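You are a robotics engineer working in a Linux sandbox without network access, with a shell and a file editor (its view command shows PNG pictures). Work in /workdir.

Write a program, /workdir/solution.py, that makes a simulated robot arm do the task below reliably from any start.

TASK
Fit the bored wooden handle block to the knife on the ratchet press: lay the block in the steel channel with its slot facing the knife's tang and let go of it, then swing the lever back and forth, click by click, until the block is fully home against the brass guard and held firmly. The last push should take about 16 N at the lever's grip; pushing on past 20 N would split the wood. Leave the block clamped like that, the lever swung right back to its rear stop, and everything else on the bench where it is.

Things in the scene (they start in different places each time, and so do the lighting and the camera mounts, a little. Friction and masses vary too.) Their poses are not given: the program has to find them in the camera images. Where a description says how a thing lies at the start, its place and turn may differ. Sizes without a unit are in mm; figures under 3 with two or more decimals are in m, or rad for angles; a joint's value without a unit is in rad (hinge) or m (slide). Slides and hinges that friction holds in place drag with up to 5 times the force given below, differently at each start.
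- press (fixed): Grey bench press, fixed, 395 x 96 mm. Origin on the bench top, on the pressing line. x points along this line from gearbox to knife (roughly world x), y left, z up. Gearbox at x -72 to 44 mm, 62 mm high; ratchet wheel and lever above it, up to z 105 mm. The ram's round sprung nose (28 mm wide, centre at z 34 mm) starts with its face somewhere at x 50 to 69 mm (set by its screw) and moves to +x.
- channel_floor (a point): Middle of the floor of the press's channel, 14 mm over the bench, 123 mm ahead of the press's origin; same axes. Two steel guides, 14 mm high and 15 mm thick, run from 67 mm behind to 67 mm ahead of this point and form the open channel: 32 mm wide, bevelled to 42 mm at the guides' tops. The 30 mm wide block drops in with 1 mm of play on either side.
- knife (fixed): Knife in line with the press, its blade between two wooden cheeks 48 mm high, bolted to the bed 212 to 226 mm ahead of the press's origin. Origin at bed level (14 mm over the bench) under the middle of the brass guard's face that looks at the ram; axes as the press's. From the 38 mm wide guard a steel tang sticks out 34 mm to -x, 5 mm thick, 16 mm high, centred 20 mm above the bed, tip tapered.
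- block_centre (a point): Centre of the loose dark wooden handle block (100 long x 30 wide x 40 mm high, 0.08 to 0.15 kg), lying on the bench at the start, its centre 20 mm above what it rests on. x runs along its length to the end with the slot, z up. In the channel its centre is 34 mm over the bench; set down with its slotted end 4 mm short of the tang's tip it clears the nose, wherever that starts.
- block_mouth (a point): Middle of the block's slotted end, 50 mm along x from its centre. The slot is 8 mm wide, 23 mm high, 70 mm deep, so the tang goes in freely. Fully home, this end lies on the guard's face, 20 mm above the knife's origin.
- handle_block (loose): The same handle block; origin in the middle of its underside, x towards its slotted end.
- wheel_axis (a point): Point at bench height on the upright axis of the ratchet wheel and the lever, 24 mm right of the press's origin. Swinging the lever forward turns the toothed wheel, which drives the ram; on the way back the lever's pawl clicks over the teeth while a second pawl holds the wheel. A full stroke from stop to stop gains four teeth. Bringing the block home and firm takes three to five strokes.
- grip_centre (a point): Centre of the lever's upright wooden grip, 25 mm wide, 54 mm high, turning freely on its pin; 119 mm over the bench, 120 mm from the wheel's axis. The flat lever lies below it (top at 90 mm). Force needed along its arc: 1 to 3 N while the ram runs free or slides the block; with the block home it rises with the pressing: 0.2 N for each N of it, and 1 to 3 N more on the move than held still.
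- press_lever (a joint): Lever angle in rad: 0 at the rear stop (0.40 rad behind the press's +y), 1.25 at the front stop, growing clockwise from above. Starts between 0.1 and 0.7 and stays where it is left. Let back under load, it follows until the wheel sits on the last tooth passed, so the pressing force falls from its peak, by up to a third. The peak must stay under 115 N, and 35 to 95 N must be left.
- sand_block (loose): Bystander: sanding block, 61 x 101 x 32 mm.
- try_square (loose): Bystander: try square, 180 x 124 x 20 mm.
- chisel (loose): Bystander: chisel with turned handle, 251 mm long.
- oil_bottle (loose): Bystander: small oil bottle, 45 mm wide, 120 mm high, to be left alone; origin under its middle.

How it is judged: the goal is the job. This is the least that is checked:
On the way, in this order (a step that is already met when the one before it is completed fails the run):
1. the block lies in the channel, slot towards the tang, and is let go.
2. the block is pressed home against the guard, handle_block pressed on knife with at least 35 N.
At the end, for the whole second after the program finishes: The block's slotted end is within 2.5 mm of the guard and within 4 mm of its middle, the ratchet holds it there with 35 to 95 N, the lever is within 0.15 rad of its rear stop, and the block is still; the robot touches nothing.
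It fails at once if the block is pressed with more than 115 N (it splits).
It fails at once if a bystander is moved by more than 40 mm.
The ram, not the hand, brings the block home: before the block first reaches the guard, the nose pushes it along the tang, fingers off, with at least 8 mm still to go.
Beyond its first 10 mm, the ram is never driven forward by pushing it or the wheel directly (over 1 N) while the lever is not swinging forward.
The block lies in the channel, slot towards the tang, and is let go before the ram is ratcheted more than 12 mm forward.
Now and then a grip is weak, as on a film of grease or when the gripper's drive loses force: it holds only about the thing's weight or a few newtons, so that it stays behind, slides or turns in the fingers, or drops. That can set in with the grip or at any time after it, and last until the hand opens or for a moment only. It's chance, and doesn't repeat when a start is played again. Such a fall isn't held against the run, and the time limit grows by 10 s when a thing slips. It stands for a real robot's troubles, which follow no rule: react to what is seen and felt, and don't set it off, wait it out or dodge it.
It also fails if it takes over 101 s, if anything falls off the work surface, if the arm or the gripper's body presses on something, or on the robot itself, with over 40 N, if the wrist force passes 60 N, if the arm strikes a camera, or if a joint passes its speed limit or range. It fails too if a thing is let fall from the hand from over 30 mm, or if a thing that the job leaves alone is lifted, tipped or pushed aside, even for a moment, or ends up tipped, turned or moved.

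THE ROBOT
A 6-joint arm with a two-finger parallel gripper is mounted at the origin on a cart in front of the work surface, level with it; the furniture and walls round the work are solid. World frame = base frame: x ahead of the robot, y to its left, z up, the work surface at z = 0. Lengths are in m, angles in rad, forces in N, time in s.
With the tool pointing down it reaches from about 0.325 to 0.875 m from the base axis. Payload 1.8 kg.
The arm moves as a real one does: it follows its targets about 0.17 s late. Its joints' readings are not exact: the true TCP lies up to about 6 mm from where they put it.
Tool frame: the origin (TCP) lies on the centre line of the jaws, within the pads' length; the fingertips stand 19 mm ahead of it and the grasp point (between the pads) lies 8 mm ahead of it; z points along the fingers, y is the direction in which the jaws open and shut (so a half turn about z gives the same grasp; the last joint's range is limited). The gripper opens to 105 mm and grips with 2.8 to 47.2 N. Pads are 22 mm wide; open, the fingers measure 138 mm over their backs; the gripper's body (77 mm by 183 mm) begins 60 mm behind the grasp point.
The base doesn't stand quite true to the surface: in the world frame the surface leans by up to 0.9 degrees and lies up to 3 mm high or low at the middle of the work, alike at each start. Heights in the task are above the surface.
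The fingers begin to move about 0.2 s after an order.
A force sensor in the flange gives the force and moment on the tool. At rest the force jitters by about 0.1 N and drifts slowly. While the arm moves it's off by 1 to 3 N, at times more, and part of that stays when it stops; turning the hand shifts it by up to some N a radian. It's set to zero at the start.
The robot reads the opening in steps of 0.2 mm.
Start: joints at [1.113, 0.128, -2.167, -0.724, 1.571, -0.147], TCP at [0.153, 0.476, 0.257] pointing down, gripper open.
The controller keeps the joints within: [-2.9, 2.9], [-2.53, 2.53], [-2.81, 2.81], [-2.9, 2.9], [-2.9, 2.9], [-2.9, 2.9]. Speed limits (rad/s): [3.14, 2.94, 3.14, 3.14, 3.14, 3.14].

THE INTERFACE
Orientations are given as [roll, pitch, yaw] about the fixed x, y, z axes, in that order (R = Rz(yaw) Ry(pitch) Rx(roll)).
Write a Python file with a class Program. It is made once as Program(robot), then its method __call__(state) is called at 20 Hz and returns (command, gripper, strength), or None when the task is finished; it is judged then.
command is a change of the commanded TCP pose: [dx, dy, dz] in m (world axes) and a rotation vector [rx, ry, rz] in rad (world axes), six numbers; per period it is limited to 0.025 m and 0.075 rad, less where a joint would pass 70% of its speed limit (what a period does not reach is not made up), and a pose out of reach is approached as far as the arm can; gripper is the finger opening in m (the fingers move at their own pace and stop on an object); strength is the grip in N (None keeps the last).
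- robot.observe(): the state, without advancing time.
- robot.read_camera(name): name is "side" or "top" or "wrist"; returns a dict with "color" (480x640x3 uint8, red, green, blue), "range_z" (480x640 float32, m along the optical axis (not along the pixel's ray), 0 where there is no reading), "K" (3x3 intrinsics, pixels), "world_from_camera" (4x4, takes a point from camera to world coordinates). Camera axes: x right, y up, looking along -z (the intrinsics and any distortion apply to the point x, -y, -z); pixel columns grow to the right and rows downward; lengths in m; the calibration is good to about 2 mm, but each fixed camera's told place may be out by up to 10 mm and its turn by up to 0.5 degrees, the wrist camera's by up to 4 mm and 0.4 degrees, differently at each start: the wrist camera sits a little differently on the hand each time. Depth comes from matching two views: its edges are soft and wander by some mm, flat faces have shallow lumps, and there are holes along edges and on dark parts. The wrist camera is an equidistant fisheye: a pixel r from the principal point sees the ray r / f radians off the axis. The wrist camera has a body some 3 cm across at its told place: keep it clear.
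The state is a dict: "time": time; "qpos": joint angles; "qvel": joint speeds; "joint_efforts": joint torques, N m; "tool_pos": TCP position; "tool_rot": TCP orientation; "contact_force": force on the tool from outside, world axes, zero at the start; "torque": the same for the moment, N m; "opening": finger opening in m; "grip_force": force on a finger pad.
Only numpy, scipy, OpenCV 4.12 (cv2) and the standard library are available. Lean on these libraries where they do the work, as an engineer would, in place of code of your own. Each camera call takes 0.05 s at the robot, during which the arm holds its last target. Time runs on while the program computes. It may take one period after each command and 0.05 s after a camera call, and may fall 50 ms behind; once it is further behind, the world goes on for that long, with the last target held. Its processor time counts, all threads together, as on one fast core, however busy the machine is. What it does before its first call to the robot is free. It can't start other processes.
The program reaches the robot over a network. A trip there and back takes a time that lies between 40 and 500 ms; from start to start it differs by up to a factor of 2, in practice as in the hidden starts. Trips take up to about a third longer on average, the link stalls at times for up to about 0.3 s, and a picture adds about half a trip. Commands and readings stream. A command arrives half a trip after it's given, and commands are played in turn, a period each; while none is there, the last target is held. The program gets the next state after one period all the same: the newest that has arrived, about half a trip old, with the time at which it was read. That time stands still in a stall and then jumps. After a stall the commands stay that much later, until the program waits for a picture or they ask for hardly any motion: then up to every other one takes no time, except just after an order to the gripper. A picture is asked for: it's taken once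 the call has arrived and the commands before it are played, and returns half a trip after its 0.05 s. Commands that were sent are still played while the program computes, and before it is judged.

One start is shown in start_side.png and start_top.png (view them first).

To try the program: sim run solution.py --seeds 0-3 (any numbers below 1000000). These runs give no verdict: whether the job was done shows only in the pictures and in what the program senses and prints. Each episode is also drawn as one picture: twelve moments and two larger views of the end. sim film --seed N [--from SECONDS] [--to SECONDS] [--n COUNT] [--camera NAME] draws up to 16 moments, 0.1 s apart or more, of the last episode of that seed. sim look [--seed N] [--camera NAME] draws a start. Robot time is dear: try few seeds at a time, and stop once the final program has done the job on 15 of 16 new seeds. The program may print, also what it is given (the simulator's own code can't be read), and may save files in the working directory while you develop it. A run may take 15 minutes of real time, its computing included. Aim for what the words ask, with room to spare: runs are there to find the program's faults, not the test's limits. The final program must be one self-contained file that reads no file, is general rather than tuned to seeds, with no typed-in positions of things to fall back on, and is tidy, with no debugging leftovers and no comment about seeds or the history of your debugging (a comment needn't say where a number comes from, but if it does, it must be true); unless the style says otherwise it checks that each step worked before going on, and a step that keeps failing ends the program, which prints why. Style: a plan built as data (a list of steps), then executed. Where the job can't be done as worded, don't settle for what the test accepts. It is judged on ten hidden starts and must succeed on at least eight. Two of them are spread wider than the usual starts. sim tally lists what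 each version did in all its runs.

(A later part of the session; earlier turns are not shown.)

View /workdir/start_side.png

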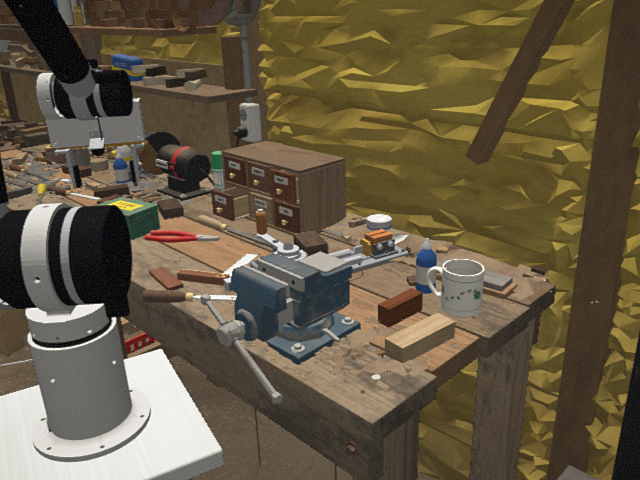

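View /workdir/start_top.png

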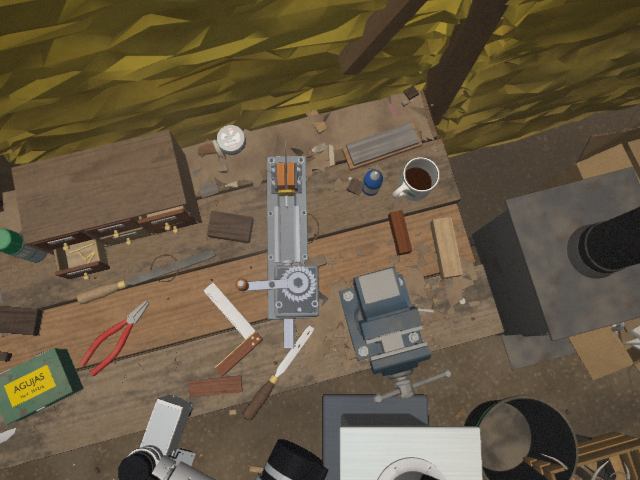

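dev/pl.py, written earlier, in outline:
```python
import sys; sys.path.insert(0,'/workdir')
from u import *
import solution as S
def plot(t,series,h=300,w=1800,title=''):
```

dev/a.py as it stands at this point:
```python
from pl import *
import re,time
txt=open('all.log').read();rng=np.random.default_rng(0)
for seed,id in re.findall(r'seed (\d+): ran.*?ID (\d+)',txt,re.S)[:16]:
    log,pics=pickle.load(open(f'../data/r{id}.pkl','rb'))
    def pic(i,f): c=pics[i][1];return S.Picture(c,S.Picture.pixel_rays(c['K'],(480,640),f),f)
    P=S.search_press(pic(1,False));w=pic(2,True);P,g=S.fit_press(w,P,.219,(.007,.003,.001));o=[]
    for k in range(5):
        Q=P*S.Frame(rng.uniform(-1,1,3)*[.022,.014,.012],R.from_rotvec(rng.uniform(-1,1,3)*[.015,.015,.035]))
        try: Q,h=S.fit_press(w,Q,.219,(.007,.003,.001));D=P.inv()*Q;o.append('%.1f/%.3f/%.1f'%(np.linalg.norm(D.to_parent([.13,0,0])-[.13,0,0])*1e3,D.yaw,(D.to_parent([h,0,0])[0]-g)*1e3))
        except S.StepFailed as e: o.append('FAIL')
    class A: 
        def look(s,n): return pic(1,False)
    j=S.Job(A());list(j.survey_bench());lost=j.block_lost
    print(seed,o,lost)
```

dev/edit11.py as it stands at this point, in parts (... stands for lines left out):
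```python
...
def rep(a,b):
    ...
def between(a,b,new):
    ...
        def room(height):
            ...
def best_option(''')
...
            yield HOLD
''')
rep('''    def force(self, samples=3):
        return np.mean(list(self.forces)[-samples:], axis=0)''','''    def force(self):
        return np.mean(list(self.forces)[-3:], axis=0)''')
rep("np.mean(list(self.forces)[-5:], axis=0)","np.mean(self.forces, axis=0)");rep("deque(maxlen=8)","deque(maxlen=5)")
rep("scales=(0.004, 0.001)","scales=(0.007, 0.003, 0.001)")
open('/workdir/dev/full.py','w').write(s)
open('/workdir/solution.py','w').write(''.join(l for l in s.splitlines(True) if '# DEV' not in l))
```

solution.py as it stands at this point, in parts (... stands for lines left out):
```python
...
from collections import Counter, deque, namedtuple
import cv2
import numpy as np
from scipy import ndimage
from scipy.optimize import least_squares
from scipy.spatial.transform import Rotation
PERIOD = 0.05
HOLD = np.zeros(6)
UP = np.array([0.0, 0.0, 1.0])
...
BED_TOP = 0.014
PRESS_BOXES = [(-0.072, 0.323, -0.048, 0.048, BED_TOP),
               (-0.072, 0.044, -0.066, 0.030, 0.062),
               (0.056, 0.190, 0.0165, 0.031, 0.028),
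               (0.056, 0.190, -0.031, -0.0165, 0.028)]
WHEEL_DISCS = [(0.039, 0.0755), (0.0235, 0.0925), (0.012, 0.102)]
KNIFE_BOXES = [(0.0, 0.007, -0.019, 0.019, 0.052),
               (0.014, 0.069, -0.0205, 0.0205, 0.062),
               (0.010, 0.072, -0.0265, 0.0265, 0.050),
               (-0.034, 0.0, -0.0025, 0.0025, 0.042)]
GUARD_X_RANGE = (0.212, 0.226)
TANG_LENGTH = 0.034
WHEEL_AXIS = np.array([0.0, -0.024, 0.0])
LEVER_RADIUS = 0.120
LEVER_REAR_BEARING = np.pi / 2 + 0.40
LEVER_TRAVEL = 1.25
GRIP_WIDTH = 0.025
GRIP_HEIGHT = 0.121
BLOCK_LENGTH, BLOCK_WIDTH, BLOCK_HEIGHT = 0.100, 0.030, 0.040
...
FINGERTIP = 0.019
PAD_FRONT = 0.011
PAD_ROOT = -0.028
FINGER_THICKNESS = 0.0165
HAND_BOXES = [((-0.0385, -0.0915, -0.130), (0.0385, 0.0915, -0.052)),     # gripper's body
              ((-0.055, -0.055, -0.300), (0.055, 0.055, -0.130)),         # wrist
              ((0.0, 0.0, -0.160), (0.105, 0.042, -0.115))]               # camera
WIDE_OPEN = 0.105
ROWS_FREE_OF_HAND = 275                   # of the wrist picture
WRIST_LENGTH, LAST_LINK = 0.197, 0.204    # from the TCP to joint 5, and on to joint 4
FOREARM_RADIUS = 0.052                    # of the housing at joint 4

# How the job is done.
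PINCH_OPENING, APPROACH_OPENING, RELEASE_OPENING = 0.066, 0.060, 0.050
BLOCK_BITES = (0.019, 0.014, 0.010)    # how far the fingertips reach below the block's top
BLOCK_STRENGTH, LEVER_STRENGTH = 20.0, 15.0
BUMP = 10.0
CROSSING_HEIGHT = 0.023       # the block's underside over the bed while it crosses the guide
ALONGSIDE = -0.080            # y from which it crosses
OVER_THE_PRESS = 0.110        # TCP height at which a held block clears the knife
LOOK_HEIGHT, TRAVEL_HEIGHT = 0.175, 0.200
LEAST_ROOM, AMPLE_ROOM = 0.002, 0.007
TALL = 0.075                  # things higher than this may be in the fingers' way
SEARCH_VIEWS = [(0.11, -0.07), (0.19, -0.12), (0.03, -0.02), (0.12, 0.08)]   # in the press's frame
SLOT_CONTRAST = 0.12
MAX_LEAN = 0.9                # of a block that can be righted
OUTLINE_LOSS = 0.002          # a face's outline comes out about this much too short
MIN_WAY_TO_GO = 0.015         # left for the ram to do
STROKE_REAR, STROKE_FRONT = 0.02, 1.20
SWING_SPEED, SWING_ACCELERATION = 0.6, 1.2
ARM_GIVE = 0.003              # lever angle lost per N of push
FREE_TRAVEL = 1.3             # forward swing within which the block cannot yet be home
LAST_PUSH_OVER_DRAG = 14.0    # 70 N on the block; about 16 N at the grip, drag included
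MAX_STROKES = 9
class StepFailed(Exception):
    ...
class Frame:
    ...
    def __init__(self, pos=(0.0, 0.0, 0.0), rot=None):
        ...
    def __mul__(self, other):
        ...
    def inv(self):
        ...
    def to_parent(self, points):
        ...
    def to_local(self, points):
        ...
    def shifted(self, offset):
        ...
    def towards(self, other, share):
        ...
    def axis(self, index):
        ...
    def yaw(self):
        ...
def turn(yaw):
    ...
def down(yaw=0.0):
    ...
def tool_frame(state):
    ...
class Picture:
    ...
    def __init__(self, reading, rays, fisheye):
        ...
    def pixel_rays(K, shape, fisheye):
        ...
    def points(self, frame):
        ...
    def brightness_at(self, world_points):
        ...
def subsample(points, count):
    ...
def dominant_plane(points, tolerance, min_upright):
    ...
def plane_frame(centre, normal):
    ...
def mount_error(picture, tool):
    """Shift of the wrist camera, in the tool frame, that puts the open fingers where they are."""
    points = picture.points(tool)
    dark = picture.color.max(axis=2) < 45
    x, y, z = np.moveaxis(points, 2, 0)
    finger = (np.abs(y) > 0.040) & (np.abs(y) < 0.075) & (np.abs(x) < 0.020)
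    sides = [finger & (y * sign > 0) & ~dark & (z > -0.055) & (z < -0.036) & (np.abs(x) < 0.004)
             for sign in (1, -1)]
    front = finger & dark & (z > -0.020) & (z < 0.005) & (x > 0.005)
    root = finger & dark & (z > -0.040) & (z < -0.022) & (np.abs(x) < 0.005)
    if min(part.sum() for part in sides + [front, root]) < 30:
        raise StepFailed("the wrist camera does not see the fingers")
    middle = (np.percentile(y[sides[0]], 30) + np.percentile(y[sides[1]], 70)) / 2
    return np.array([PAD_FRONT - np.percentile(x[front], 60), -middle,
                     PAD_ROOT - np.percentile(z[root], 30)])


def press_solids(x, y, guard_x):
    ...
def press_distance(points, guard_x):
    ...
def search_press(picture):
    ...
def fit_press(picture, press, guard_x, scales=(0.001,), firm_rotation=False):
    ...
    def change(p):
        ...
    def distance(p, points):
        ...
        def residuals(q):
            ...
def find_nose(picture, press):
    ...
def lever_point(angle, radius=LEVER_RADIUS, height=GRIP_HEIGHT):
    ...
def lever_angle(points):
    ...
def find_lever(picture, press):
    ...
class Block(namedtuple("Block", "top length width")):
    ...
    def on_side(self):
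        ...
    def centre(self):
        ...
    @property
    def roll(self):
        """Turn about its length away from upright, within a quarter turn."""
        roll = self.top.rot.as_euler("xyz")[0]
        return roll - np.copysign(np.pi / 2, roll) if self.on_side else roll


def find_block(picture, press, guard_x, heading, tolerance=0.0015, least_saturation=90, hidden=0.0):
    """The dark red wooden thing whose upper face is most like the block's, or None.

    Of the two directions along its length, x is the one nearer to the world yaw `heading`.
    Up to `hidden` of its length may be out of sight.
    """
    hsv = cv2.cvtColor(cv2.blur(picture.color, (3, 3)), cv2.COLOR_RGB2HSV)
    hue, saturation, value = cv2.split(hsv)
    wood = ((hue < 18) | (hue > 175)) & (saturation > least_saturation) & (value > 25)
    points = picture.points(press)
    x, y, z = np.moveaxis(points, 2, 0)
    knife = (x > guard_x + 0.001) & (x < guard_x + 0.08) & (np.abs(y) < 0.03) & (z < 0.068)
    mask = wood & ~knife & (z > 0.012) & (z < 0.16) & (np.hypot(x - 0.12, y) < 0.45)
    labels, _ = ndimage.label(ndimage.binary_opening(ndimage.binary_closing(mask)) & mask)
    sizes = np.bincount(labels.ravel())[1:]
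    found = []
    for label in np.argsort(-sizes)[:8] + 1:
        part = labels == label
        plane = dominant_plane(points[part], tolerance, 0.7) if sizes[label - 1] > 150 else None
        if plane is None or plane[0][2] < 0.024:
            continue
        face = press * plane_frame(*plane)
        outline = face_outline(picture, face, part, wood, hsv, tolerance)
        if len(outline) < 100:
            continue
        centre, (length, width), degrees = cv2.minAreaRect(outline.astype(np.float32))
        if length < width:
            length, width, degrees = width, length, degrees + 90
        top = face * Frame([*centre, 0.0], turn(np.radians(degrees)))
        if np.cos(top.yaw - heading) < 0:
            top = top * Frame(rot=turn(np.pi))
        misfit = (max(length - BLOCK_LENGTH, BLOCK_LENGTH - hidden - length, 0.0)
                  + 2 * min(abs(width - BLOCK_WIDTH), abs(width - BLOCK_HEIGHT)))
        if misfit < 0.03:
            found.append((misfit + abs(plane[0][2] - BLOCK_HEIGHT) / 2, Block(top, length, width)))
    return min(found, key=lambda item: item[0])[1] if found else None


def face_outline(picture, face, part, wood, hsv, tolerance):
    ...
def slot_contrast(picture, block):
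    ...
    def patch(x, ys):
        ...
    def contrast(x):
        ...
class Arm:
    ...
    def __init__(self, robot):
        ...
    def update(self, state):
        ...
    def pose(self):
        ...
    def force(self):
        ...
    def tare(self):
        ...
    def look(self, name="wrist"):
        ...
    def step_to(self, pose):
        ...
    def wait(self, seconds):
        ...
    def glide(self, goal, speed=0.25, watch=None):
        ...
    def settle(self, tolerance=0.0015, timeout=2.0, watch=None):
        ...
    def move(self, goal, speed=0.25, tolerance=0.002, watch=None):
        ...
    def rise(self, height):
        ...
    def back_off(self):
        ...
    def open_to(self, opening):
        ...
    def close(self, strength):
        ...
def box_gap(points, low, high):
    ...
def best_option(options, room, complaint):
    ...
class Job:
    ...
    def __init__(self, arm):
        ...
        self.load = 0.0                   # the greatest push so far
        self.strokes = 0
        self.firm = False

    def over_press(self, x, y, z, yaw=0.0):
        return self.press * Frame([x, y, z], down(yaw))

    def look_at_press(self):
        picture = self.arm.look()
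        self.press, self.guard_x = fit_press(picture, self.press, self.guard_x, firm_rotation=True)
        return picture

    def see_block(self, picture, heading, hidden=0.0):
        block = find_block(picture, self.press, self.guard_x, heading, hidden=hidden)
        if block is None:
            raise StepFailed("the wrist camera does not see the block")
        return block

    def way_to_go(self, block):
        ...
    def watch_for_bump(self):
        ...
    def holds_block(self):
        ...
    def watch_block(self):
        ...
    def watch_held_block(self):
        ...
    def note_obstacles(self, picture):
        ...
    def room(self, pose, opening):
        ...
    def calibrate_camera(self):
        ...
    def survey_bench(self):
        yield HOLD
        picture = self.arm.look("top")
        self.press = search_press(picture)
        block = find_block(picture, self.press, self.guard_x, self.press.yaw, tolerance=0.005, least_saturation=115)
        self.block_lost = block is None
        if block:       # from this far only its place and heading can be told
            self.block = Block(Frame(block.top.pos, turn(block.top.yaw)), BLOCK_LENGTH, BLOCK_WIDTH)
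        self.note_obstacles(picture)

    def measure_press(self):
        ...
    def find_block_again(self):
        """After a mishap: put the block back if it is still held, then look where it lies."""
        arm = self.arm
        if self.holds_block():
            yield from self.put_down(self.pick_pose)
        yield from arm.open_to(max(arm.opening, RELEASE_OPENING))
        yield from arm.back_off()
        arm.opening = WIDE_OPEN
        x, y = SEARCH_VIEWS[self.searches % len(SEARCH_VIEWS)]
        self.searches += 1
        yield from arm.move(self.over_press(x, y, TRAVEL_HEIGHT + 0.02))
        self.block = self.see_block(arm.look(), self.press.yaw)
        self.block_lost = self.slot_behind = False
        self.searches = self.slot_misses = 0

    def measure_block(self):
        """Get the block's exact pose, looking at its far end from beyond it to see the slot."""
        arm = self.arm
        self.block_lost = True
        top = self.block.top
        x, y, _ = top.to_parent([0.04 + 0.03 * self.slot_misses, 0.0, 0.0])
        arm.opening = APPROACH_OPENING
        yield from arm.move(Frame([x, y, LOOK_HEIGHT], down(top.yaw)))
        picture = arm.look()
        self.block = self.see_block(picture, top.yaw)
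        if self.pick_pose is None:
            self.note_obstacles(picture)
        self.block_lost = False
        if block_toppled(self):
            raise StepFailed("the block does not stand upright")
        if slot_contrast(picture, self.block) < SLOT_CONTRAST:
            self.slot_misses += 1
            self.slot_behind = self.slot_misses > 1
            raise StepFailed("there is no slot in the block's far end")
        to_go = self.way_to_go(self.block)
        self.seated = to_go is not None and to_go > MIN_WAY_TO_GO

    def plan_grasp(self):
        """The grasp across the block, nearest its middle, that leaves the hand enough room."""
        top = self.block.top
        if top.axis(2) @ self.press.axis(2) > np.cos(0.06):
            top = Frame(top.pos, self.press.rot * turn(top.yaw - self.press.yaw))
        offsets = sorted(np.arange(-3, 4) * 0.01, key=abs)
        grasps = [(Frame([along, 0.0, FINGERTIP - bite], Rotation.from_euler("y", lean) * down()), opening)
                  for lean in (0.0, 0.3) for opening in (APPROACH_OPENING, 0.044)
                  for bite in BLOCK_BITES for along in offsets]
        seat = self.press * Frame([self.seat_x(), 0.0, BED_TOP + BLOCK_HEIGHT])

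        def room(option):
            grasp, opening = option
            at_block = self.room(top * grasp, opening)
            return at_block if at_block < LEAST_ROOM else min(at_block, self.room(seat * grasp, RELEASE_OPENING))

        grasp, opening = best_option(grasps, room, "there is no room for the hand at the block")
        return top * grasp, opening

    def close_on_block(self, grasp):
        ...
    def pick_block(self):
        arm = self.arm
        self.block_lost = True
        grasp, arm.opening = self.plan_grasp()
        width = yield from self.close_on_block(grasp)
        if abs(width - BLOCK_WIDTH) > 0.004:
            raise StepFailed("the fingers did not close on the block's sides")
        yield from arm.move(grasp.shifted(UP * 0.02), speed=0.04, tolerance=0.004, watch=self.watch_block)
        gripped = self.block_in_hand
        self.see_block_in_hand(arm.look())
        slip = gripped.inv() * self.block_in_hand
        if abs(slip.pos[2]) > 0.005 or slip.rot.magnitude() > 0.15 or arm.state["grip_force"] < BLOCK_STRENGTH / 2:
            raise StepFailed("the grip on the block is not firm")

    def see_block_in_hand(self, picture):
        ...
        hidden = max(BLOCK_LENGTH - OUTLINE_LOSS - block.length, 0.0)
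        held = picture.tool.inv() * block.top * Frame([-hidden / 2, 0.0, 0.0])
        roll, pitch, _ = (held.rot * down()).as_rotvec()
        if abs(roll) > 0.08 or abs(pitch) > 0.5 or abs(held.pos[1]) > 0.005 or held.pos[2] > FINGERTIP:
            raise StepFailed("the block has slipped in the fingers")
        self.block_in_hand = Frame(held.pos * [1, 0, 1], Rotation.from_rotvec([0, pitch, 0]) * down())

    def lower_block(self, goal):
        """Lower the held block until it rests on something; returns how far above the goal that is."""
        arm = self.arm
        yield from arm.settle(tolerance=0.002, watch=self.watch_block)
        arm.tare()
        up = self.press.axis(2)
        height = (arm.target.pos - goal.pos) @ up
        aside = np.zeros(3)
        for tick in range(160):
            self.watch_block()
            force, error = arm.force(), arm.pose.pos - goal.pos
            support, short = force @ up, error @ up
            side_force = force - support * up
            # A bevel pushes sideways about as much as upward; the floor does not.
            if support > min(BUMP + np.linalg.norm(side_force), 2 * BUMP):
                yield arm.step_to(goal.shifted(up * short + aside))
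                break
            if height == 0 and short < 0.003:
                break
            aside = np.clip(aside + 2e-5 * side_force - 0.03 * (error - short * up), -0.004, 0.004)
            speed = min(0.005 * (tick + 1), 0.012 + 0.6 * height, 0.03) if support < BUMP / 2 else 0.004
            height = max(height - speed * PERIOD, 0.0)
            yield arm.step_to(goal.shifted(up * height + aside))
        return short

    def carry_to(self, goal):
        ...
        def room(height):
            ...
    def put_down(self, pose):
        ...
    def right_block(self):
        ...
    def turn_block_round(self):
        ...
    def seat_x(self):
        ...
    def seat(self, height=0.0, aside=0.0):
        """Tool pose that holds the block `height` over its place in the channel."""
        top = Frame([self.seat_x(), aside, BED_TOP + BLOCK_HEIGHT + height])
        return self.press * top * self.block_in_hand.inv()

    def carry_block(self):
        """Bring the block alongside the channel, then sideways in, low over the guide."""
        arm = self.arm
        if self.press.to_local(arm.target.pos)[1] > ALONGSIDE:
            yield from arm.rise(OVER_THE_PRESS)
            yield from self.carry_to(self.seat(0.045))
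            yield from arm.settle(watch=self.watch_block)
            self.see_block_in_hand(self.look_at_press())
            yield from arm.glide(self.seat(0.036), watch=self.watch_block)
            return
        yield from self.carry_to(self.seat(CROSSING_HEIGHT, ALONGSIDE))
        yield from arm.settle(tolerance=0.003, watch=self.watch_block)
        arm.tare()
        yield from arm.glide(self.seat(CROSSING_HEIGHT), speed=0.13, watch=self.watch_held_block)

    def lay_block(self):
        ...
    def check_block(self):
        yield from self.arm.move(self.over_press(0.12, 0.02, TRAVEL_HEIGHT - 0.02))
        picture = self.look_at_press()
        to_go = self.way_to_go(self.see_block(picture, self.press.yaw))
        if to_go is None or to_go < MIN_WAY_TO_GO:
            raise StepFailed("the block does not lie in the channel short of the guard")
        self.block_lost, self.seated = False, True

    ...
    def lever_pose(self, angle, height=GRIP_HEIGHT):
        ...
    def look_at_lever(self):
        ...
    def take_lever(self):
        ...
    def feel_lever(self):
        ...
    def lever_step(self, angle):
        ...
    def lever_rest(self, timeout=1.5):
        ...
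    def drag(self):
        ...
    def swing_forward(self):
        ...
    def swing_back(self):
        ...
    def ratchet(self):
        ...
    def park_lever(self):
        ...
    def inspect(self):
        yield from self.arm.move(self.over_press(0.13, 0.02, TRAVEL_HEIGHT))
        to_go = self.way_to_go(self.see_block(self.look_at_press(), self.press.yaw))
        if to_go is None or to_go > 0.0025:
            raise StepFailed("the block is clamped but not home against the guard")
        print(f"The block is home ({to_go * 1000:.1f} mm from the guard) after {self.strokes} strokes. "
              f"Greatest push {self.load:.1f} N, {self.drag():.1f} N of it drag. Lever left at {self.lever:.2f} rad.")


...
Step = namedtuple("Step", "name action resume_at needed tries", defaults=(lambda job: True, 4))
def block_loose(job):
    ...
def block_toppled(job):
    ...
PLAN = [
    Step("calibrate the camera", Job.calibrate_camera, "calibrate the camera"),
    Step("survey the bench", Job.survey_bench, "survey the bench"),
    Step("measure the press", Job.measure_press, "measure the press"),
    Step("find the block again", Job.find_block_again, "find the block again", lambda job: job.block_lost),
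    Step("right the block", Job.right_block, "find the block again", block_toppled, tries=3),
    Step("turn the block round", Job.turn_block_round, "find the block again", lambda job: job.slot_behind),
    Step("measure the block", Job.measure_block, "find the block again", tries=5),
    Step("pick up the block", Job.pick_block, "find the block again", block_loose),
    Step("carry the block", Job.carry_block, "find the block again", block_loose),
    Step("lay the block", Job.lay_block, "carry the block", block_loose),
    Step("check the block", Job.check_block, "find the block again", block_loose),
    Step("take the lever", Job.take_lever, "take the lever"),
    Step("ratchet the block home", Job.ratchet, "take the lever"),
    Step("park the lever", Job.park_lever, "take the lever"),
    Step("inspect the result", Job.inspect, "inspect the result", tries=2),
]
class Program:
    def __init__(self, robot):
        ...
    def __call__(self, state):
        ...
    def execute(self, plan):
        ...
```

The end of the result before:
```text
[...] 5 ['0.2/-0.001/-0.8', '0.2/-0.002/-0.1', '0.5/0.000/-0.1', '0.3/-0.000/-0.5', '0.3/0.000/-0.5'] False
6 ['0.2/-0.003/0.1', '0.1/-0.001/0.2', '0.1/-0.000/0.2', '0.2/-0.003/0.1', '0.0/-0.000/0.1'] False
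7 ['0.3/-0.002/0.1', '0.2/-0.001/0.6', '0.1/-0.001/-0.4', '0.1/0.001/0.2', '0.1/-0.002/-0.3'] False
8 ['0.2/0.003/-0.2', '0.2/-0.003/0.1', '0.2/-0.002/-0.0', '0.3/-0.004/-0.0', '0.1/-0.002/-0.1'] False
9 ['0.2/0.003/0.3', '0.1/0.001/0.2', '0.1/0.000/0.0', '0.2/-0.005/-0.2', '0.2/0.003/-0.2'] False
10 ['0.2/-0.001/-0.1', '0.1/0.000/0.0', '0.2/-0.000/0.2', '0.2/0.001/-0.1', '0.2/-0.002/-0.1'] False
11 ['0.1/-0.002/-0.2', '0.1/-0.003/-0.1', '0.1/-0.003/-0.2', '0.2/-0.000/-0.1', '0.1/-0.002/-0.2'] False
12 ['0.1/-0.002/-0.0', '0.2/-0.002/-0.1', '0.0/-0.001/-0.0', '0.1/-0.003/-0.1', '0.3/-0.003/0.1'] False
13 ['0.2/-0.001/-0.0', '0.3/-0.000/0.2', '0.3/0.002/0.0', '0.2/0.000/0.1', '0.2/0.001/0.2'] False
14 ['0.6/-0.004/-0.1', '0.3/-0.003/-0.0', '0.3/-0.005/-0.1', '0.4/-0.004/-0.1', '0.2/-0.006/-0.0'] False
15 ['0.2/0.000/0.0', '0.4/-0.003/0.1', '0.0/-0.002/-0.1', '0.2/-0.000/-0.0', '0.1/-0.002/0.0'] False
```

```bash
cd /workdir; grep -n "DEV\|seed" solution.py; awk 'length>120' solution.py; sim run solution.py --seeds 100-107
```

```text
seed 100: ran (45.08 s, 0.17 s of it while the program computed)
  peaks (forces smoothed over 0.04 s; joint_speed as a share of its limit): {'wrist_N': 6.12, 'joint_speed': 0.21}
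  printed:
    9.3 s, pick up the block: the block has slipped in the fingers
    20.6 s, pick up the block: the block has slipped in the fingers
    31.8 s, pick up the block: the block has slipped in the fingers
    43.5 s, pick up the block: the block has slipped in the fingers
    Giving up: 'pick up the block' failed 4 times.
seed 101: ran (61.55 s, 0.12 s of it while the program computed)
  peaks (forces smoothed over 0.04 s; joint_speed as a share of its limit): {'wrist_N': 28.69, 'joint_speed': 0.3}
  printed:
    9.7 s, pick up the block: the block is not between the fingers
    The block is home (0.8 mm from the guard) after 4 strokes. Greatest push 16.6 N, 2.0 N of it drag. Lever left at 0.03 rad.
seed 102: ran (51.51 s, 0.17 s of it while the program computed)
  peaks (forces smoothed over 0.04 s; joint_speed as a share of its limit): {'wrist_N': 25.9, 'joint_speed': 0.31}
  printed:
    The block is home (0.4 mm from the guard) after 4 strokes. Greatest push 17.5 N, 3.1 N of it drag. Lever left at 0.03 rad.
seed 103: ran (59.78 s, 0.28 s of it while the program computed)
  peaks (forces smoothed over 0.04 s; joint_speed as a share of its limit): {'wrist_N': 27.99, 'joint_speed': 0.42}
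  printed:
    The block is home (0.1 mm from the guard) after 5 strokes. Greatest push 16.6 N, 1.5 N of it drag. Lever left at 0.03 rad.
seed 104: ran (50.13 s, 0.18 s of it while the program computed)
  peaks (forces smoothed over 0.04 s; joint_speed as a share of its limit): {'wrist_N': 29.21, 'joint_speed': 0.41}
  printed:
    The block is home (0.5 mm from the guard) after 4 strokes. Greatest push 16.2 N, 1.5 N of it drag. Lever left at 0.03 rad.
seed 105: ran (51.15 s, 0.23 s of it while the program computed)
  peaks (forces smoothed over 0.04 s; joint_speed as a share of its limit): {'wrist_N': 28.85, 'joint_speed': 0.41}
  printed:
    The block is home (0.2 mm from the guard) after 4 strokes. Greatest push 17.0 N, 2.4 N of it drag. Lever left at 0.03 rad.
seed 106: ran (20.5 s, 2.25 s of it while the program computed)
  peaks (forces smoothed over 0.04 s; joint_speed as a share of its limit): {'wrist_N': 0.91, 'joint_speed': 0.48}
  printed:
    5.2 s, pick up the block: there is no room for the hand at the block
    9.4 s, pick up the block: there is no room for the hand at the block
    13.9 s, pick up the block: there is no room for the hand at the block
    18.3 s, pick up the block: there is no room for the hand at the block
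    Giving up: 'pick up the block' failed 4 times.
seed 107: ran (47.24 s, 0.17 s of it while the program computed)
  peaks (forces smoothed over 0.04 s; joint_speed as a share of its limit): {'wrist_N': 5.5, 'joint_speed': 0.21}
  printed:
    9.8 s, pick up the block: the block has slipped in the fingers
    21.6 s, pick up the block: the block has slipped in the fingers
    33.5 s, pick up the block: the block has slipped in the fingers
    45.6 s, pick up the block: the block has slipped in the fingers
    Giving up: 'pick up the block' failed 4 times.
seed 100 drawn, picture: /workdir/pics/film_44_100.png
seed 101 drawn, picture: /workdir/pics/film_44_101.png
seed 102 drawn, picture: /workdir/pics/film_44_102.png
seed 103 drawn, picture: /workdir/pics/film_44_103.png
seed 104 drawn, picture: /workdir/pics/film_44_104.png
seed 105 drawn, picture: /workdir/pics/film_44_105.png
seed 106 drawn, picture: /workdir/pics/film_44_106.png
seed 107 drawn, picture: /workdir/pics/film_44_107.png
8 run
```

```bash
cd /workdir; (cat dev/full.py dev/tail.py; echo 'PLAN[7]=PLAN[7]._replace(tries=1)') > dev/d.py; for s in 100 106 107; do sim run dev/d.py --seeds $s; done | tee dev/last.log; cd dev; python3 -c "
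from pl import *
import re
ids=re.findall(r'ID (\d+)',open('last.log').read())
cv2.imwrite('m.png',np.vstack([np.hstack([load(i)['pics'][k][1]['color'] for i in ids]) for k in (1,3,-1)])[...,::-1])"
```

View /workdir/dev/m.png

```text
seed 100: ran (10.96 s, 0.17 s of it while the program computed)
  peaks (forces smoothed over 0.04 s; joint_speed as a share of its limit): {'wrist_N': 6.12, 'joint_speed': 0.21}
  printed:
    ID 227519332
    block [ 0.1524 -0.142   0.0397] [0.0051 0.01   0.124 ] (0.09885647892951965, 0.030485589057207108) 0.41655687540387465
    grasp [0. 0. 0.] 0.06 0.007
    held [-0.0682  0.2179  0.0263] [-0.008  -0.0075 -0.0212] (0.07477578520774841, 0.04182381555438042)
    9.3 s, pick up the block: the block has slipped in the fingers
    Giving up: 'pick up the block' failed 1 times.
    mount [ 2.6  0.  -1.3]
seed 100 drawn, picture: /workdir/pics/film_45_100.png
1 run
seed 106: ran (7.21 s, 0.64 s of it while the program computed)
  peaks (forces smoothed over 0.04 s; joint_speed as a share of its limit): {'wrist_N': 0.77, 'joint_speed': 0.48}
  printed:
    ID 242416907
    block [ 0.1871 -0.209   0.0407] [0.0161 0.004  0.8714] (0.09873995184898376, 0.03098396211862564) 0.4069462552271761
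    5.2 s, pick up the block: there is no room for the hand at the block
    Giving up: 'pick up the block' failed 1 times.
    mount [-0.4 -1.1  0.5]
seed 106 drawn, picture: /workdir/pics/film_46_106.png
1 run
seed 107: ran (11.42 s, 0.17 s of it while the program computed)
  peaks (forces smoothed over 0.04 s; joint_speed as a share of its limit): {'wrist_N': 5.51, 'joint_speed': 0.21}
  printed:
    ID 254530701
    block [ 0.1089 -0.2303  0.0402] [0.0227 0.0078 0.2384] (0.0984056368470192, 0.029061995446681976) 0.4331156149242497
    grasp [0. 0. 0.] 0.06 0.007
    held [0.108  0.1257 0.0329] [ 0.0011  0.0062 -0.4339] (0.06954324245452881, 0.040319398045539856)
    9.8 s, pick up the block: the block has slipped in the fingers
    Giving up: 'pick up the block' failed 1 times.
    mount [ 0.3 -1.6 -2.5]
seed 107 drawn, picture: /workdir/pics/film_47_107.png
1 run
```

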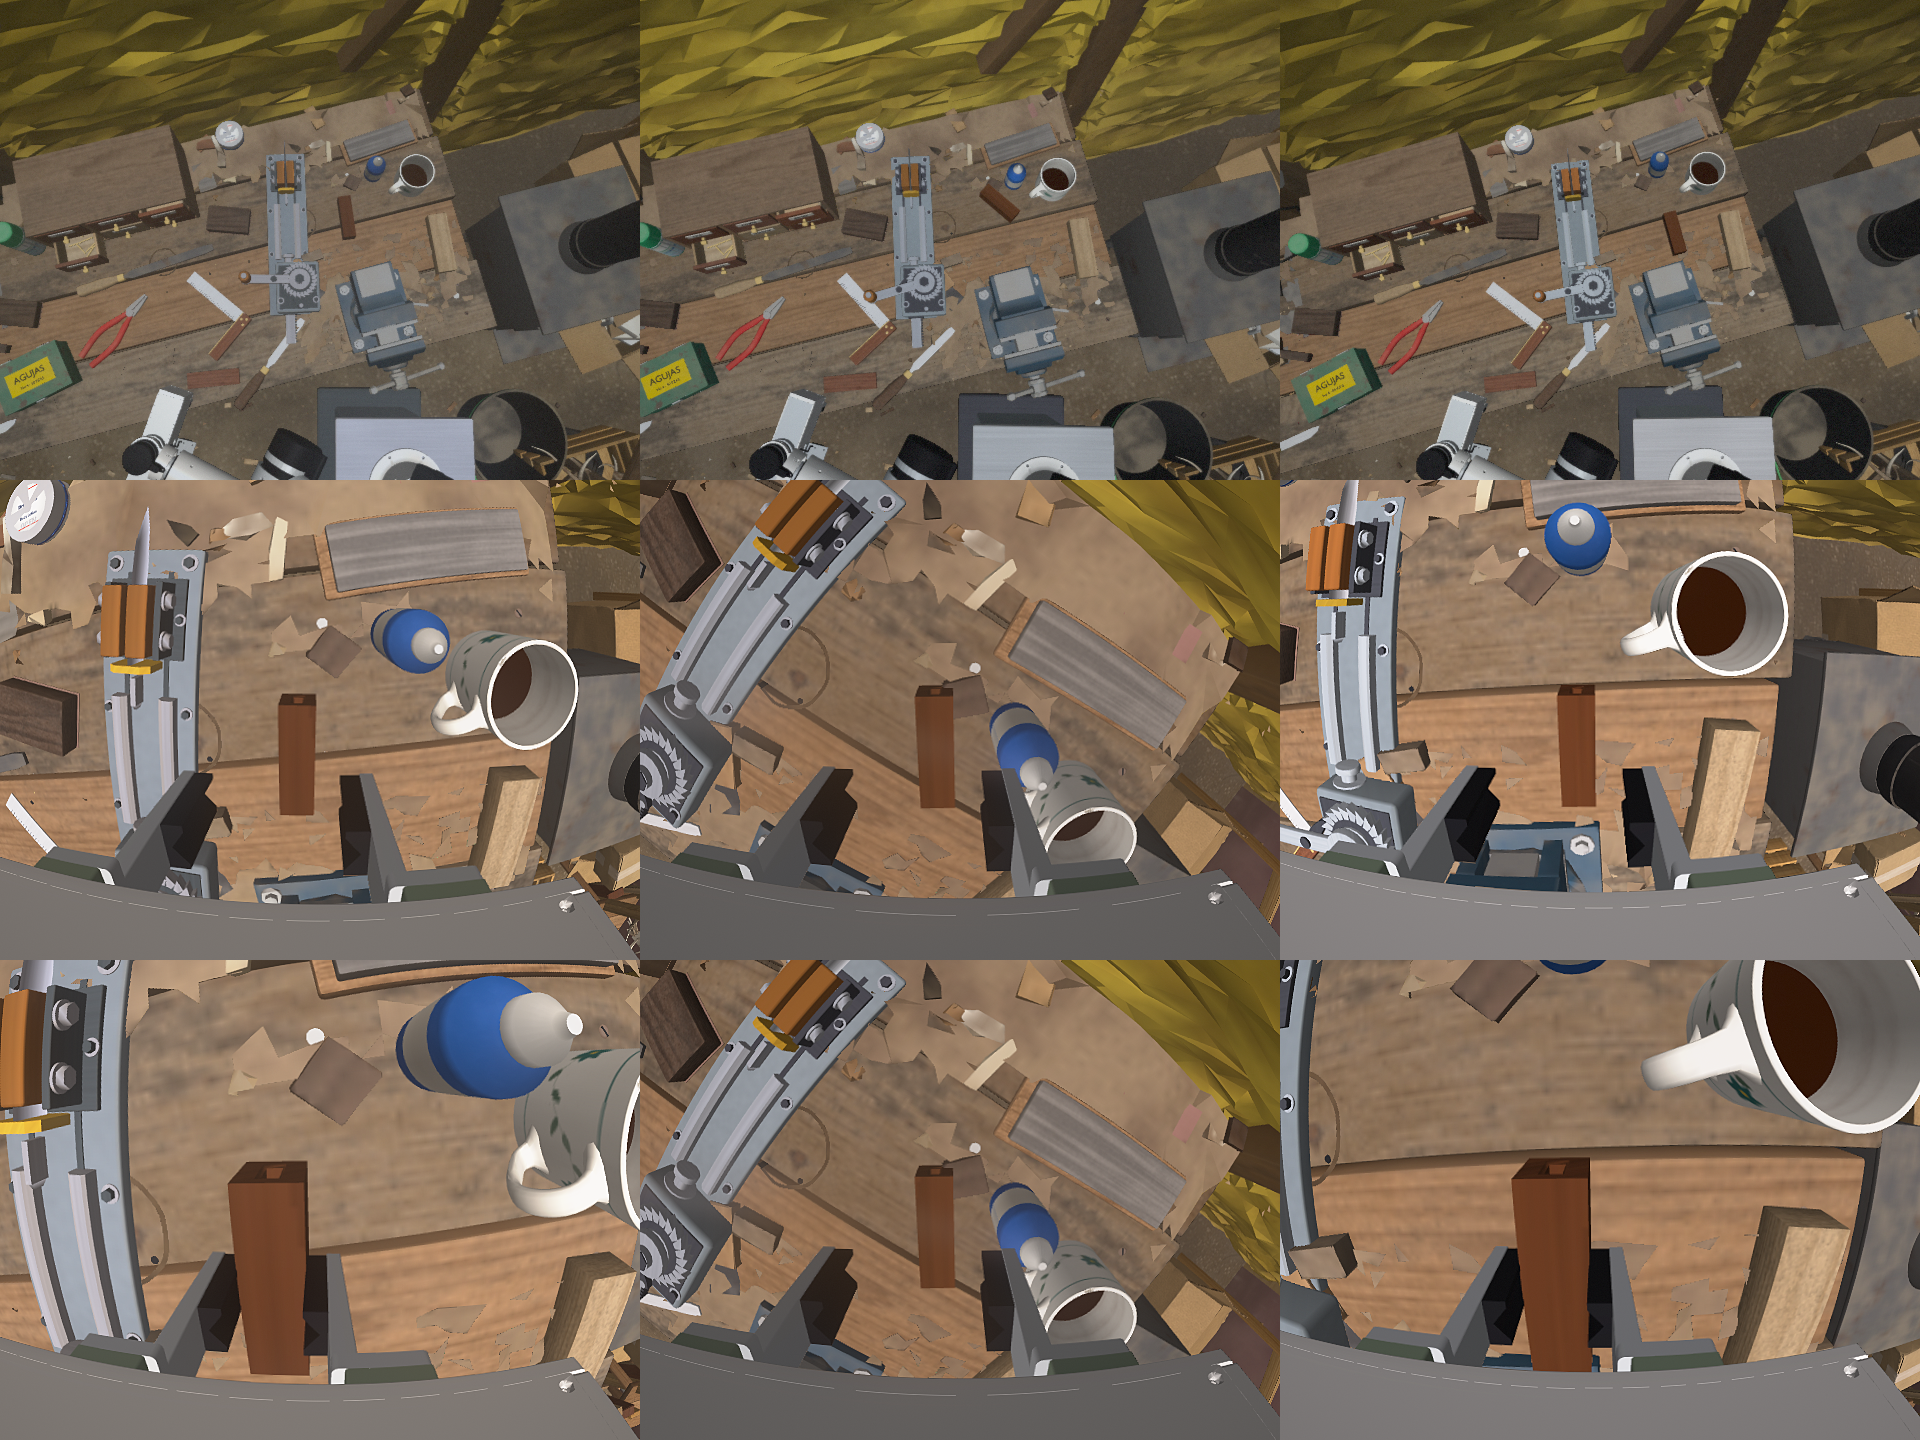

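```bash
cd /workdir/dev; cat > a.py <<'E'
from pl import *
import re,time,glob
id='242416907'
log,pics=pickle.load(open(f'../data/r{id}.pkl','rb'))
def pic(i,f): c=pics[i][1];return S.Picture(c,S.Picture.pixel_rays(c['K'],(480,640),f),f)
class A: 
    def look(s,n): return pic(1,False)
j=S.Job(A());list(j.survey_bench());j.press=S.Frame(log[-1]['press'][0],R.from_rotvec(log[-1]['press'][1]));j.nose_x=.06
j.note_obstacles(pic(2,True));j.note_obstacles(pic(3,True));j.block=S.find_block(pic(3,True),j.press,.219,0)
top=j.block.top;p=top.to_local(j.press.to_parent(j.obstacles));k=(p[:,2]>.07)&(np.hypot(p[:,0],p[:,1])<.11);print('bottle',p[k].mean(0),p[k].min(0),p[k].max(0))
seat=j.press*S.Frame([j.seat_x(),0,.054]);S.AMPLE_ROOM=.03
for lean in (-.45,-.3,-.15,0,.3,.45,.6,.75):
    print(lean,[(round(j.room(top*g,.06)*1e3),round(j.room(seat*g,.05)*1e3)) for g in [S.Frame([a,0,.004],R.from_euler('y',lean)*S.down()) for a in (-.04,-.03,-.02,.02,.03,.04)]])
for f in sorted(glob.glob('../data/r*.pkl'))[::2]:
    log,pics=pickle.load(open(f,'rb'));p=pic(0,True);x,y,z=np.moveaxis(p.points(S.tool_frame(pics[0][2])),2,0);v=p.color.max(2)
    fg=(abs(y)>.04)&(abs(y)<.075)&(abs(x)<.02)
    print(f[8:],np.percentile(v[fg&(z>-.055)&(z<-.036)&(abs(x)<.004)],[5,50]),np.percentile(v[fg&(z>-.02)&(z<.005)&(abs(y)<.056)],[50,90]),np.percentile(v[fg&(z>-.032)&(z<-.024)&(abs(y)<.056)&(abs(x)<.005)],[50,90]))
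for id,(u,v) in (('227519332',(590,330)),('254530701',(500,320))):
    print(cv2.cvtColor(load(id)['pics'][-1][1]['color'],cv2.COLOR_RGB2HSV)[v-10:v+10,u-10:u+10].reshape(-1,3).mean(0))
E
python3 a.py
```

```text
bottle [ 0.0129 -0.0697  0.073 ] [ 0.0087 -0.0741  0.0705] [ 0.0176 -0.0656  0.0774]
-0.45 [(-52, -9), (-52, -7), (-51, -6), (-52, -1), (-51, 1), (-47, -2)]
-0.3 [(-22, -5), (-22, -4), (-23, -3), (-24, 1), (-25, 2), (-25, 3)]
-0.15 [(5, 17), (0, 18), (-5, 18), (-18, 18), (-18, 18), (-20, 19)]
0 [(-1, 23), (-6, 30), (-12, 30), (-18, 30), (-17, 30), (-14, 30)]
0.3 [(-15, 30), (-20, 30), (-22, 30), (-11, 30), (-5, 30), (0, 26)]
0.45 [(-22, 30), (-25, 30), (-22, 30), (-5, 28), (1, 26), (7, 19)]
0.6 [(-26, 21), (-26, 21), (-22, 21), (1, 23), (7, 18), (14, 13)]
0.75 [(-28, 5), (-24, 6), (-20, 6), (7, 16), (13, 11), (10, 7)]
r227519332.pkl [ 84. 100.] [37. 42.] [46. 50.]
r242416907.pkl [78. 79.] [36. 41.] [33. 41.]
r257647260.pkl [101. 114.] [19. 21.] [20. 42.]
r311177741.pkl [79. 81.] [15. 17.] [16. 45.]
r360266633.pkl [83. 85.] [16. 18.] [22. 41.]
r385730056.pkl [ 95. 118.] [40. 48.] [32. 48.]
r385927582.pkl [88. 90.] [16. 18.] [35. 36.]
r441862772.pkl [78. 91.] [15. 16.] [15. 39.]
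r443565615.pkl [77. 78.] [20. 43.] [19. 38.]
r566661289.pkl [78. 91.] [15. 16.] [15. 39.]
r67026206.pkl [79. 81.] [15. 17.] [16. 45.]
r717027125.pkl [83. 85.] [16. 18.] [22. 41.]
r75429477.pkl [94. 95.] [19. 21.] [20. 39.]
r75682442.pkl [93. 95.] [28. 39.] [48.  52.1]
r789079673.pkl [79. 81.] [15. 17.] [16. 45.]
r835062857.pkl [83. 85.] [16. 18.] [22. 41.]
r960031783.pkl [83. 85.] [16. 18.] [22. 41.]
[ 15.705   96.0775 153.2425]
[ 15.5975  93.1025 170.785 ]
```

```bash
cd /workdir; cat > dev/edit12.py <<'E'
s=open('/workdir/dev/full.py').read()
def rep(a,b):
    global s
    assert s.count(a)==1,(s.count(a),a)
    s=s.replace(a,b)
def between(a,b,new):
    global s
    i=s.index(a);j=s.index(b,i);s=s[:i]+new+s[j:]
between("    dark = picture.color.max","    middle = (",'''    x, y, z = np.moveaxis(points, 2, 0)
    finger = (np.abs(y) > 0.040) & (np.abs(y) < 0.075) & (np.abs(x) < 0.020)
    shank = finger & (z > -0.055) & (z < -0.036) & (np.abs(x) < 0.004)
    value = picture.color.max(axis=2)
    pad = finger & (value < 0.68 * np.median(value[shank]))
    sides = [shank & (y > 0), shank & (y < 0)]
    front = pad & (z > -0.020) & (z < 0.005) & (x > 0.003)
    root = pad & (z > -0.040) & (z < -0.020) & (np.abs(x) < 0.005)
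    if min(part.sum() for part in sides + [front, root]) < 30:
        raise StepFailed("the wrist camera does not see the fingers")
''')
between("def find_block(","    hsv = ",'''def find_block(picture, press, guard_x, expected=None, tolerance=0.0015, least_saturation=90, hidden=0.0):
    """The dark red wooden thing whose upper face is most like the block's, or None.

    If a pose is expected, only things near it count. Of the two directions along the block, x is the
    one nearer to the expected heading, or else the press's. Up to `hidden` of its length may be unseen.
    """
    heading = (expected or press).yaw
''')
rep("        if plane is None or plane[0][2] < 0.024:\n            continue\n","        if plane is None or plane[0][2] < 0.024 or np.median(saturation[part]) < 108:\n            continue\n")
rep("        if misfit < 0.03:\n","        if misfit < 0.03 and (expected is None or np.linalg.norm(top.pos - expected.pos) < 0.05):\n")
rep('''    def see_block(self, picture, heading, hidden=0.0):
        block = find_block(picture, self.press, self.guard_x, heading, hidden=hidden)''','''    def see_block(self, picture, expected=None, hidden=0.0):
        block = find_block(picture, self.press, self.guard_x, expected, hidden=hidden)''')
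rep("self.guard_x, self.press.yaw, tolerance=0.005","self.guard_x, tolerance=0.005")
rep("self.see_block(arm.look(), self.press.yaw)","self.see_block(arm.look())")
rep("self.see_block(picture, top.yaw)","self.see_block(picture, top)")
rep('''        picture = self.look_at_press()
        to_go = self.way_to_go(self.see_block(picture, self.press.yaw))
''','''        to_go = self.way_to_go(self.see_block(self.look_at_press(), self.in_channel(self.seat_x())))
''')
rep('''        to_go = self.way_to_go(self.see_block(self.look_at_press(), self.press.yaw))
''','''        home = self.in_channel(self.guard_x - BLOCK_LENGTH / 2)
        to_go = self.way_to_go(self.see_block(self.look_at_press(), home))
''')
rep('''    def look_at_press(self):''','''    def in_channel(self, x):
        """Pose of the block's upper face when the block lies in the channel with its centre at x."""
        return self.press * Frame([x, 0.0, BED_TOP + BLOCK_HEIGHT])

    def look_at_press(self):''')
rep('''        top = Frame([self.seat_x(), aside, BED_TOP + BLOCK_HEIGHT + height])
        return self.press * top * self.block_in_hand.inv()
''','''        return self.in_channel(self.seat_x()) * Frame([0.0, aside, height]) * self.block_in_hand.inv()
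''')
between("        offsets = sorted(","        def room(option)",'''        holds = [(0.0, bite) for bite in BLOCK_BITES] + [(lean, BLOCK_BITES[0]) for lean in GRASP_LEANS]
        offsets = sorted(np.arange(-3, 4) * 0.012, key=abs)
        grasps = [(Frame([along, 0.0, FINGERTIP - bite], Rotation.from_euler("y", lean) * down()), opening)
                  for opening in (APPROACH_OPENING, 0.044) for lean, bite in holds for along in offsets]
        seat = self.in_channel(self.seat_x())

''')
rep('"""The grasp across the block, nearest its middle, that leaves the hand enough room."""','"""A grasp across the block with room for the hand: upright, deep and central if that can be had."""')
rep("BLOCK_STRENGTH, LEVER","GRASP_LEANS = (0.3, -0.15, 0.6)        # of the hand, towards the slotted end, to miss something tall\nBLOCK_STRENGTH, LEVER")
between("        gripped = self.block_in_hand\n","    def lower_block",'''        self.see_block_in_hand(arm.look(), most_slide=0.005, most_turn=0.15)
        if arm.state["grip_force"] < BLOCK_STRENGTH / 2:
            raise StepFailed("the grip on the block is weak")

    def see_block_in_hand(self, picture, most_slide, most_turn):
        """The jaws centre and square the block; its place along them and its pitch are measured."""
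        block = self.see_block(picture, picture.tool * self.block_in_hand, hidden=0.035)
        hidden = max(BLOCK_LENGTH - OUTLINE_LOSS - block.length, 0.0)
        held = picture.tool.inv() * block.top * Frame([-hidden / 2, 0.0, 0.0])
        roll, pitch, _ = (held.rot * down()).as_rotvec()
        held = Frame(held.pos * [1, 0, 1], Rotation.from_euler("y", pitch) * down())
        slip = self.block_in_hand.inv() * held
        print("held", slip.pos, roll, slip.rot.as_rotvec(), block[1:])  # DEV
        if abs(roll) > 0.08 or abs(slip.pos[2]) > most_slide or slip.rot.magnitude() > most_turn:
            raise StepFailed("the block has slipped in the fingers")
        self.block_in_hand = held

''')
rep("self.see_block_in_hand(self.look_at_press())","self.see_block_in_hand(self.look_at_press(), most_slide=0.012, most_turn=0.3)")
open('/workdir/dev/full.py','w').write(s)
open('/workdir/solution.py','w').write(''.join(l for l in s.splitlines(True) if '# DEV' not in l))
E
python3 dev/edit12.py; cd dev; cat > a.py <<'E'
from pl import *
import glob,importlib.util,v3
for f in sorted(glob.glob('../data/r*.pkl')):
    log,pics=pickle.load(open(f,'rb'))
    def pic(i,f): c=pics[i][1];return S.Picture(c,S.Picture.pixel_rays(c['K'],(480,640),f),f)
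    T=S.tool_frame(pics[0][2]);p=pic(0,True);P=S.search_press(pic(1,False));b=S.find_block(pic(1,False),P,.219,tolerance=.005,least_saturation=115)
    P2,g=S.fit_press(pic(2,True),P,.219,(.007,.003,.001));b2=S.find_block(pic(3,True),P2,g,P2*P.inv()*b.top);b3=S.find_block(pic(3,True),P2,g)
    print(f[8:],S.mount_error(p,T)*1e3,(S.mount_error(p,T)-v3.mount_error(p,T))*1e3,round(np.linalg.norm((P2*P.inv()*b.top).pos-b2.top.pos)*1e3),np.allclose(b2.top.pos,b3.top.pos))
E
python3 a.py; cd ..; cat dev/full.py dev/tail.py > dev/d.py; sim run dev/d.py --seeds 106 ; sim run dev/d.py --seeds 100
```

```text
r227519332.pkl [ 2.6191  0.0414 -0.4687] [-0.0063  0.      0.8479] 2 True
r234146306.pkl [-2.4307 -1.1026 -3.1814] [0.0243 0.     0.8321] 5 True
r242416907.pkl [-0.3953 -1.1258  0.4609] [ 0.0364 -0.0007 -0.0567] 9 True
r254530701.pkl [ 0.3283 -1.6063 -2.5993] [ 0.027   0.     -0.0587] 5 True
r257647260.pkl [ 0.3195 -1.8212  1.5552] [ 0.0032  0.     -0.0359] 5 True
r271415521.pkl [ 0.3195 -1.8212  1.5552] [ 0.0032  0.     -0.0359] 5 True
r311177741.pkl [ 0.579   0.8643 -0.5264] [ 0.031   0.     -0.0915] 11 True
r325494252.pkl [ 0.579   0.8643 -0.5264] [ 0.031   0.     -0.0915] 11 True
r360266633.pkl [ 0.9884  1.1389 -0.2162] [ 0.0075  0.     -0.0531] 3 True
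r385717867.pkl [ 0.9884  1.1389 -0.2162] [ 0.0075  0.     -0.0531] 3 True
r385730056.pkl [-0.171  -2.0334  0.265 ] [0.0739 0.     1.4216] 3 True
r385864484.pkl [ 3.1987 -1.4344  0.2768] [0.0175 0.     2.2522] 4 True
r385927582.pkl [ 2.4185  1.8286 -2.5393] [ 0.0128  0.0017 -0.0662] 10 True
r40055118.pkl [ 0.3195 -1.8212  1.5552] [ 0.0032  0.     -0.0359] 5 True
r441862772.pkl [-1.6559 -0.4251  1.903 ] [ 0.0248  0.     -0.056 ] 8 True
r443274675.pkl [-0.2345 -2.5585  1.204 ] [0.0088 0.     0.0365] 5 True
r443565615.pkl [ 1.2824 -1.6639  0.3726] [-0.1411  0.      0.0783] 3 True
r444230956.pkl [-0.4933  3.0033  1.4175] [0.0074 0.     1.886 ] 4 True
r566661289.pkl [-1.6559 -0.4251  1.903 ] [ 0.0248  0.     -0.056 ] 8 True
r624566646.pkl [ 0.579   0.8643 -0.5264] [ 0.031   0.     -0.0915] 11 True
r67026206.pkl [ 0.579   0.8643 -0.5264] [ 0.031   0.     -0.0915] 11 True
r687782698.pkl [ 0.3195 -1.8212  1.5552] [ 0.0032  0.     -0.0359] 6 True
r717027125.pkl [ 0.9884  1.1389 -0.2162] [ 0.0075  0.     -0.0531] 3 True
r75429456.pkl [ 1.6704  2.2837 -0.0473] [-0.0721  0.      0.0335] 7 True
r75429477.pkl [-0.1784 -0.8016  0.9014] [ 0.0121  0.     -0.0249] 9 True
r75447996.pkl [ 3.218  -0.9023 -1.5345] [ 0.0309 -0.0007 -0.0686] 6 True
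r75682442.pkl [-0.5895 -0.5348 -3.5746] [0.0148 0.     0.4622] 4 True
r776002225.pkl [-0.1784 -0.8016  0.9014] [ 0.0121  0.     -0.0249] 9 True
r789079673.pkl [ 0.579   0.8643 -0.5264] [ 0.031   0.     -0.0915] 11 True
r833620363.pkl [ 1.2824 -1.6639  0.3726] [-0.1411  0.      0.0783] 3 True
r835062857.pkl [ 0.9884  1.1389 -0.2162] [ 0.0075  0.     -0.0531] 3 True
r871664069.pkl [ 1.4031 -2.1575  1.3286] [ 0.0204  0.     -0.0784] 8 True
r960031783.pkl [ 0.9884  1.1389 -0.2162] [ 0.0075  0.     -0.0531] 3 True
seed 106: ran (52.71 s, 0.56 s of it while the program computed)
  peaks (forces smoothed over 0.04 s; joint_speed as a share of its limit): {'wrist_N': 26.86, 'joint_speed': 0.56}
  printed:
    ID 351597210
    block [ 0.1865 -0.2094  0.0406] [ 0.0082 -0.0007  0.864 ] (0.09934096783399582, 0.030381279066205025) 0.40648445138945266
    grasp [ 0.036  -0.     -0.0001] 0.06 0.007
    held [-0.0005  0.     -0.0024] 0.010331006119028234 [ 0.0139 -0.0013 -0.0002] (0.09955128282308578, 0.028697703033685684)
    carry over 0.0 0.007
    short 0.002480088854600143 [ 0.2083 -5.2192  1.4469]
    to go 0.04372959993238147 0.21680094714155543 0.065346874
    park -0.03100000000000001 (np.float64(0.014932241796618229), np.float64(-9.236673557982037))
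    parked 0.033831997883547474
    end gap -0.0007154582191504083
    The block is home (-0.7 mm from the guard) after 4 strokes. Greatest push 16.7 N, 2.0 N of it drag. Lever left at 0.03 rad.
    mount [-0.4 -1.1  0.5]
seed 106 drawn, picture: /workdir/pics/film_48_106.png
1 run
seed 100: ran (50.13 s, 0.24 s of it while the program computed)
  peaks (forces smoothed over 0.04 s; joint_speed as a share of its limit): {'wrist_N': 26.83, 'joint_speed': 0.3}
  printed:
    ID 403790056
    block [ 0.1523 -0.1418  0.0397] [0.0014 0.0094 0.156 ] (0.0983598455786705, 0.031434573233127594) 0.41418311203940755
    grasp [0. 0. 0.] 0.06 0.007
    held [-0.0007  0.     -0.0009] 0.0012336818109942118 [ 0.0108  0.0036 -0.    ] (0.09939276427030563, 0.029865838587284088)
    carry over 0.0 0.007
    short 0.0024237251097175647 [ 0.1373 -0.2196  0.4492]
    to go 0.04230595730036389 0.21813286408870414 0.06558094
    park -0.03018812798780944 (np.float64(0.006882884849552573), np.float64(-2.7935211801363966))
    parked 0.031572848121842426
    end gap 0.0004177974452997252
    The block is home (0.4 mm from the guard) after 4 strokes. Greatest push 16.2 N, 1.2 N of it drag. Lever left at 0.03 rad.
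    mount [ 2.6  0.  -0.5]
seed 100 drawn, picture: /workdir/pics/film_49_100.png
1 run
```

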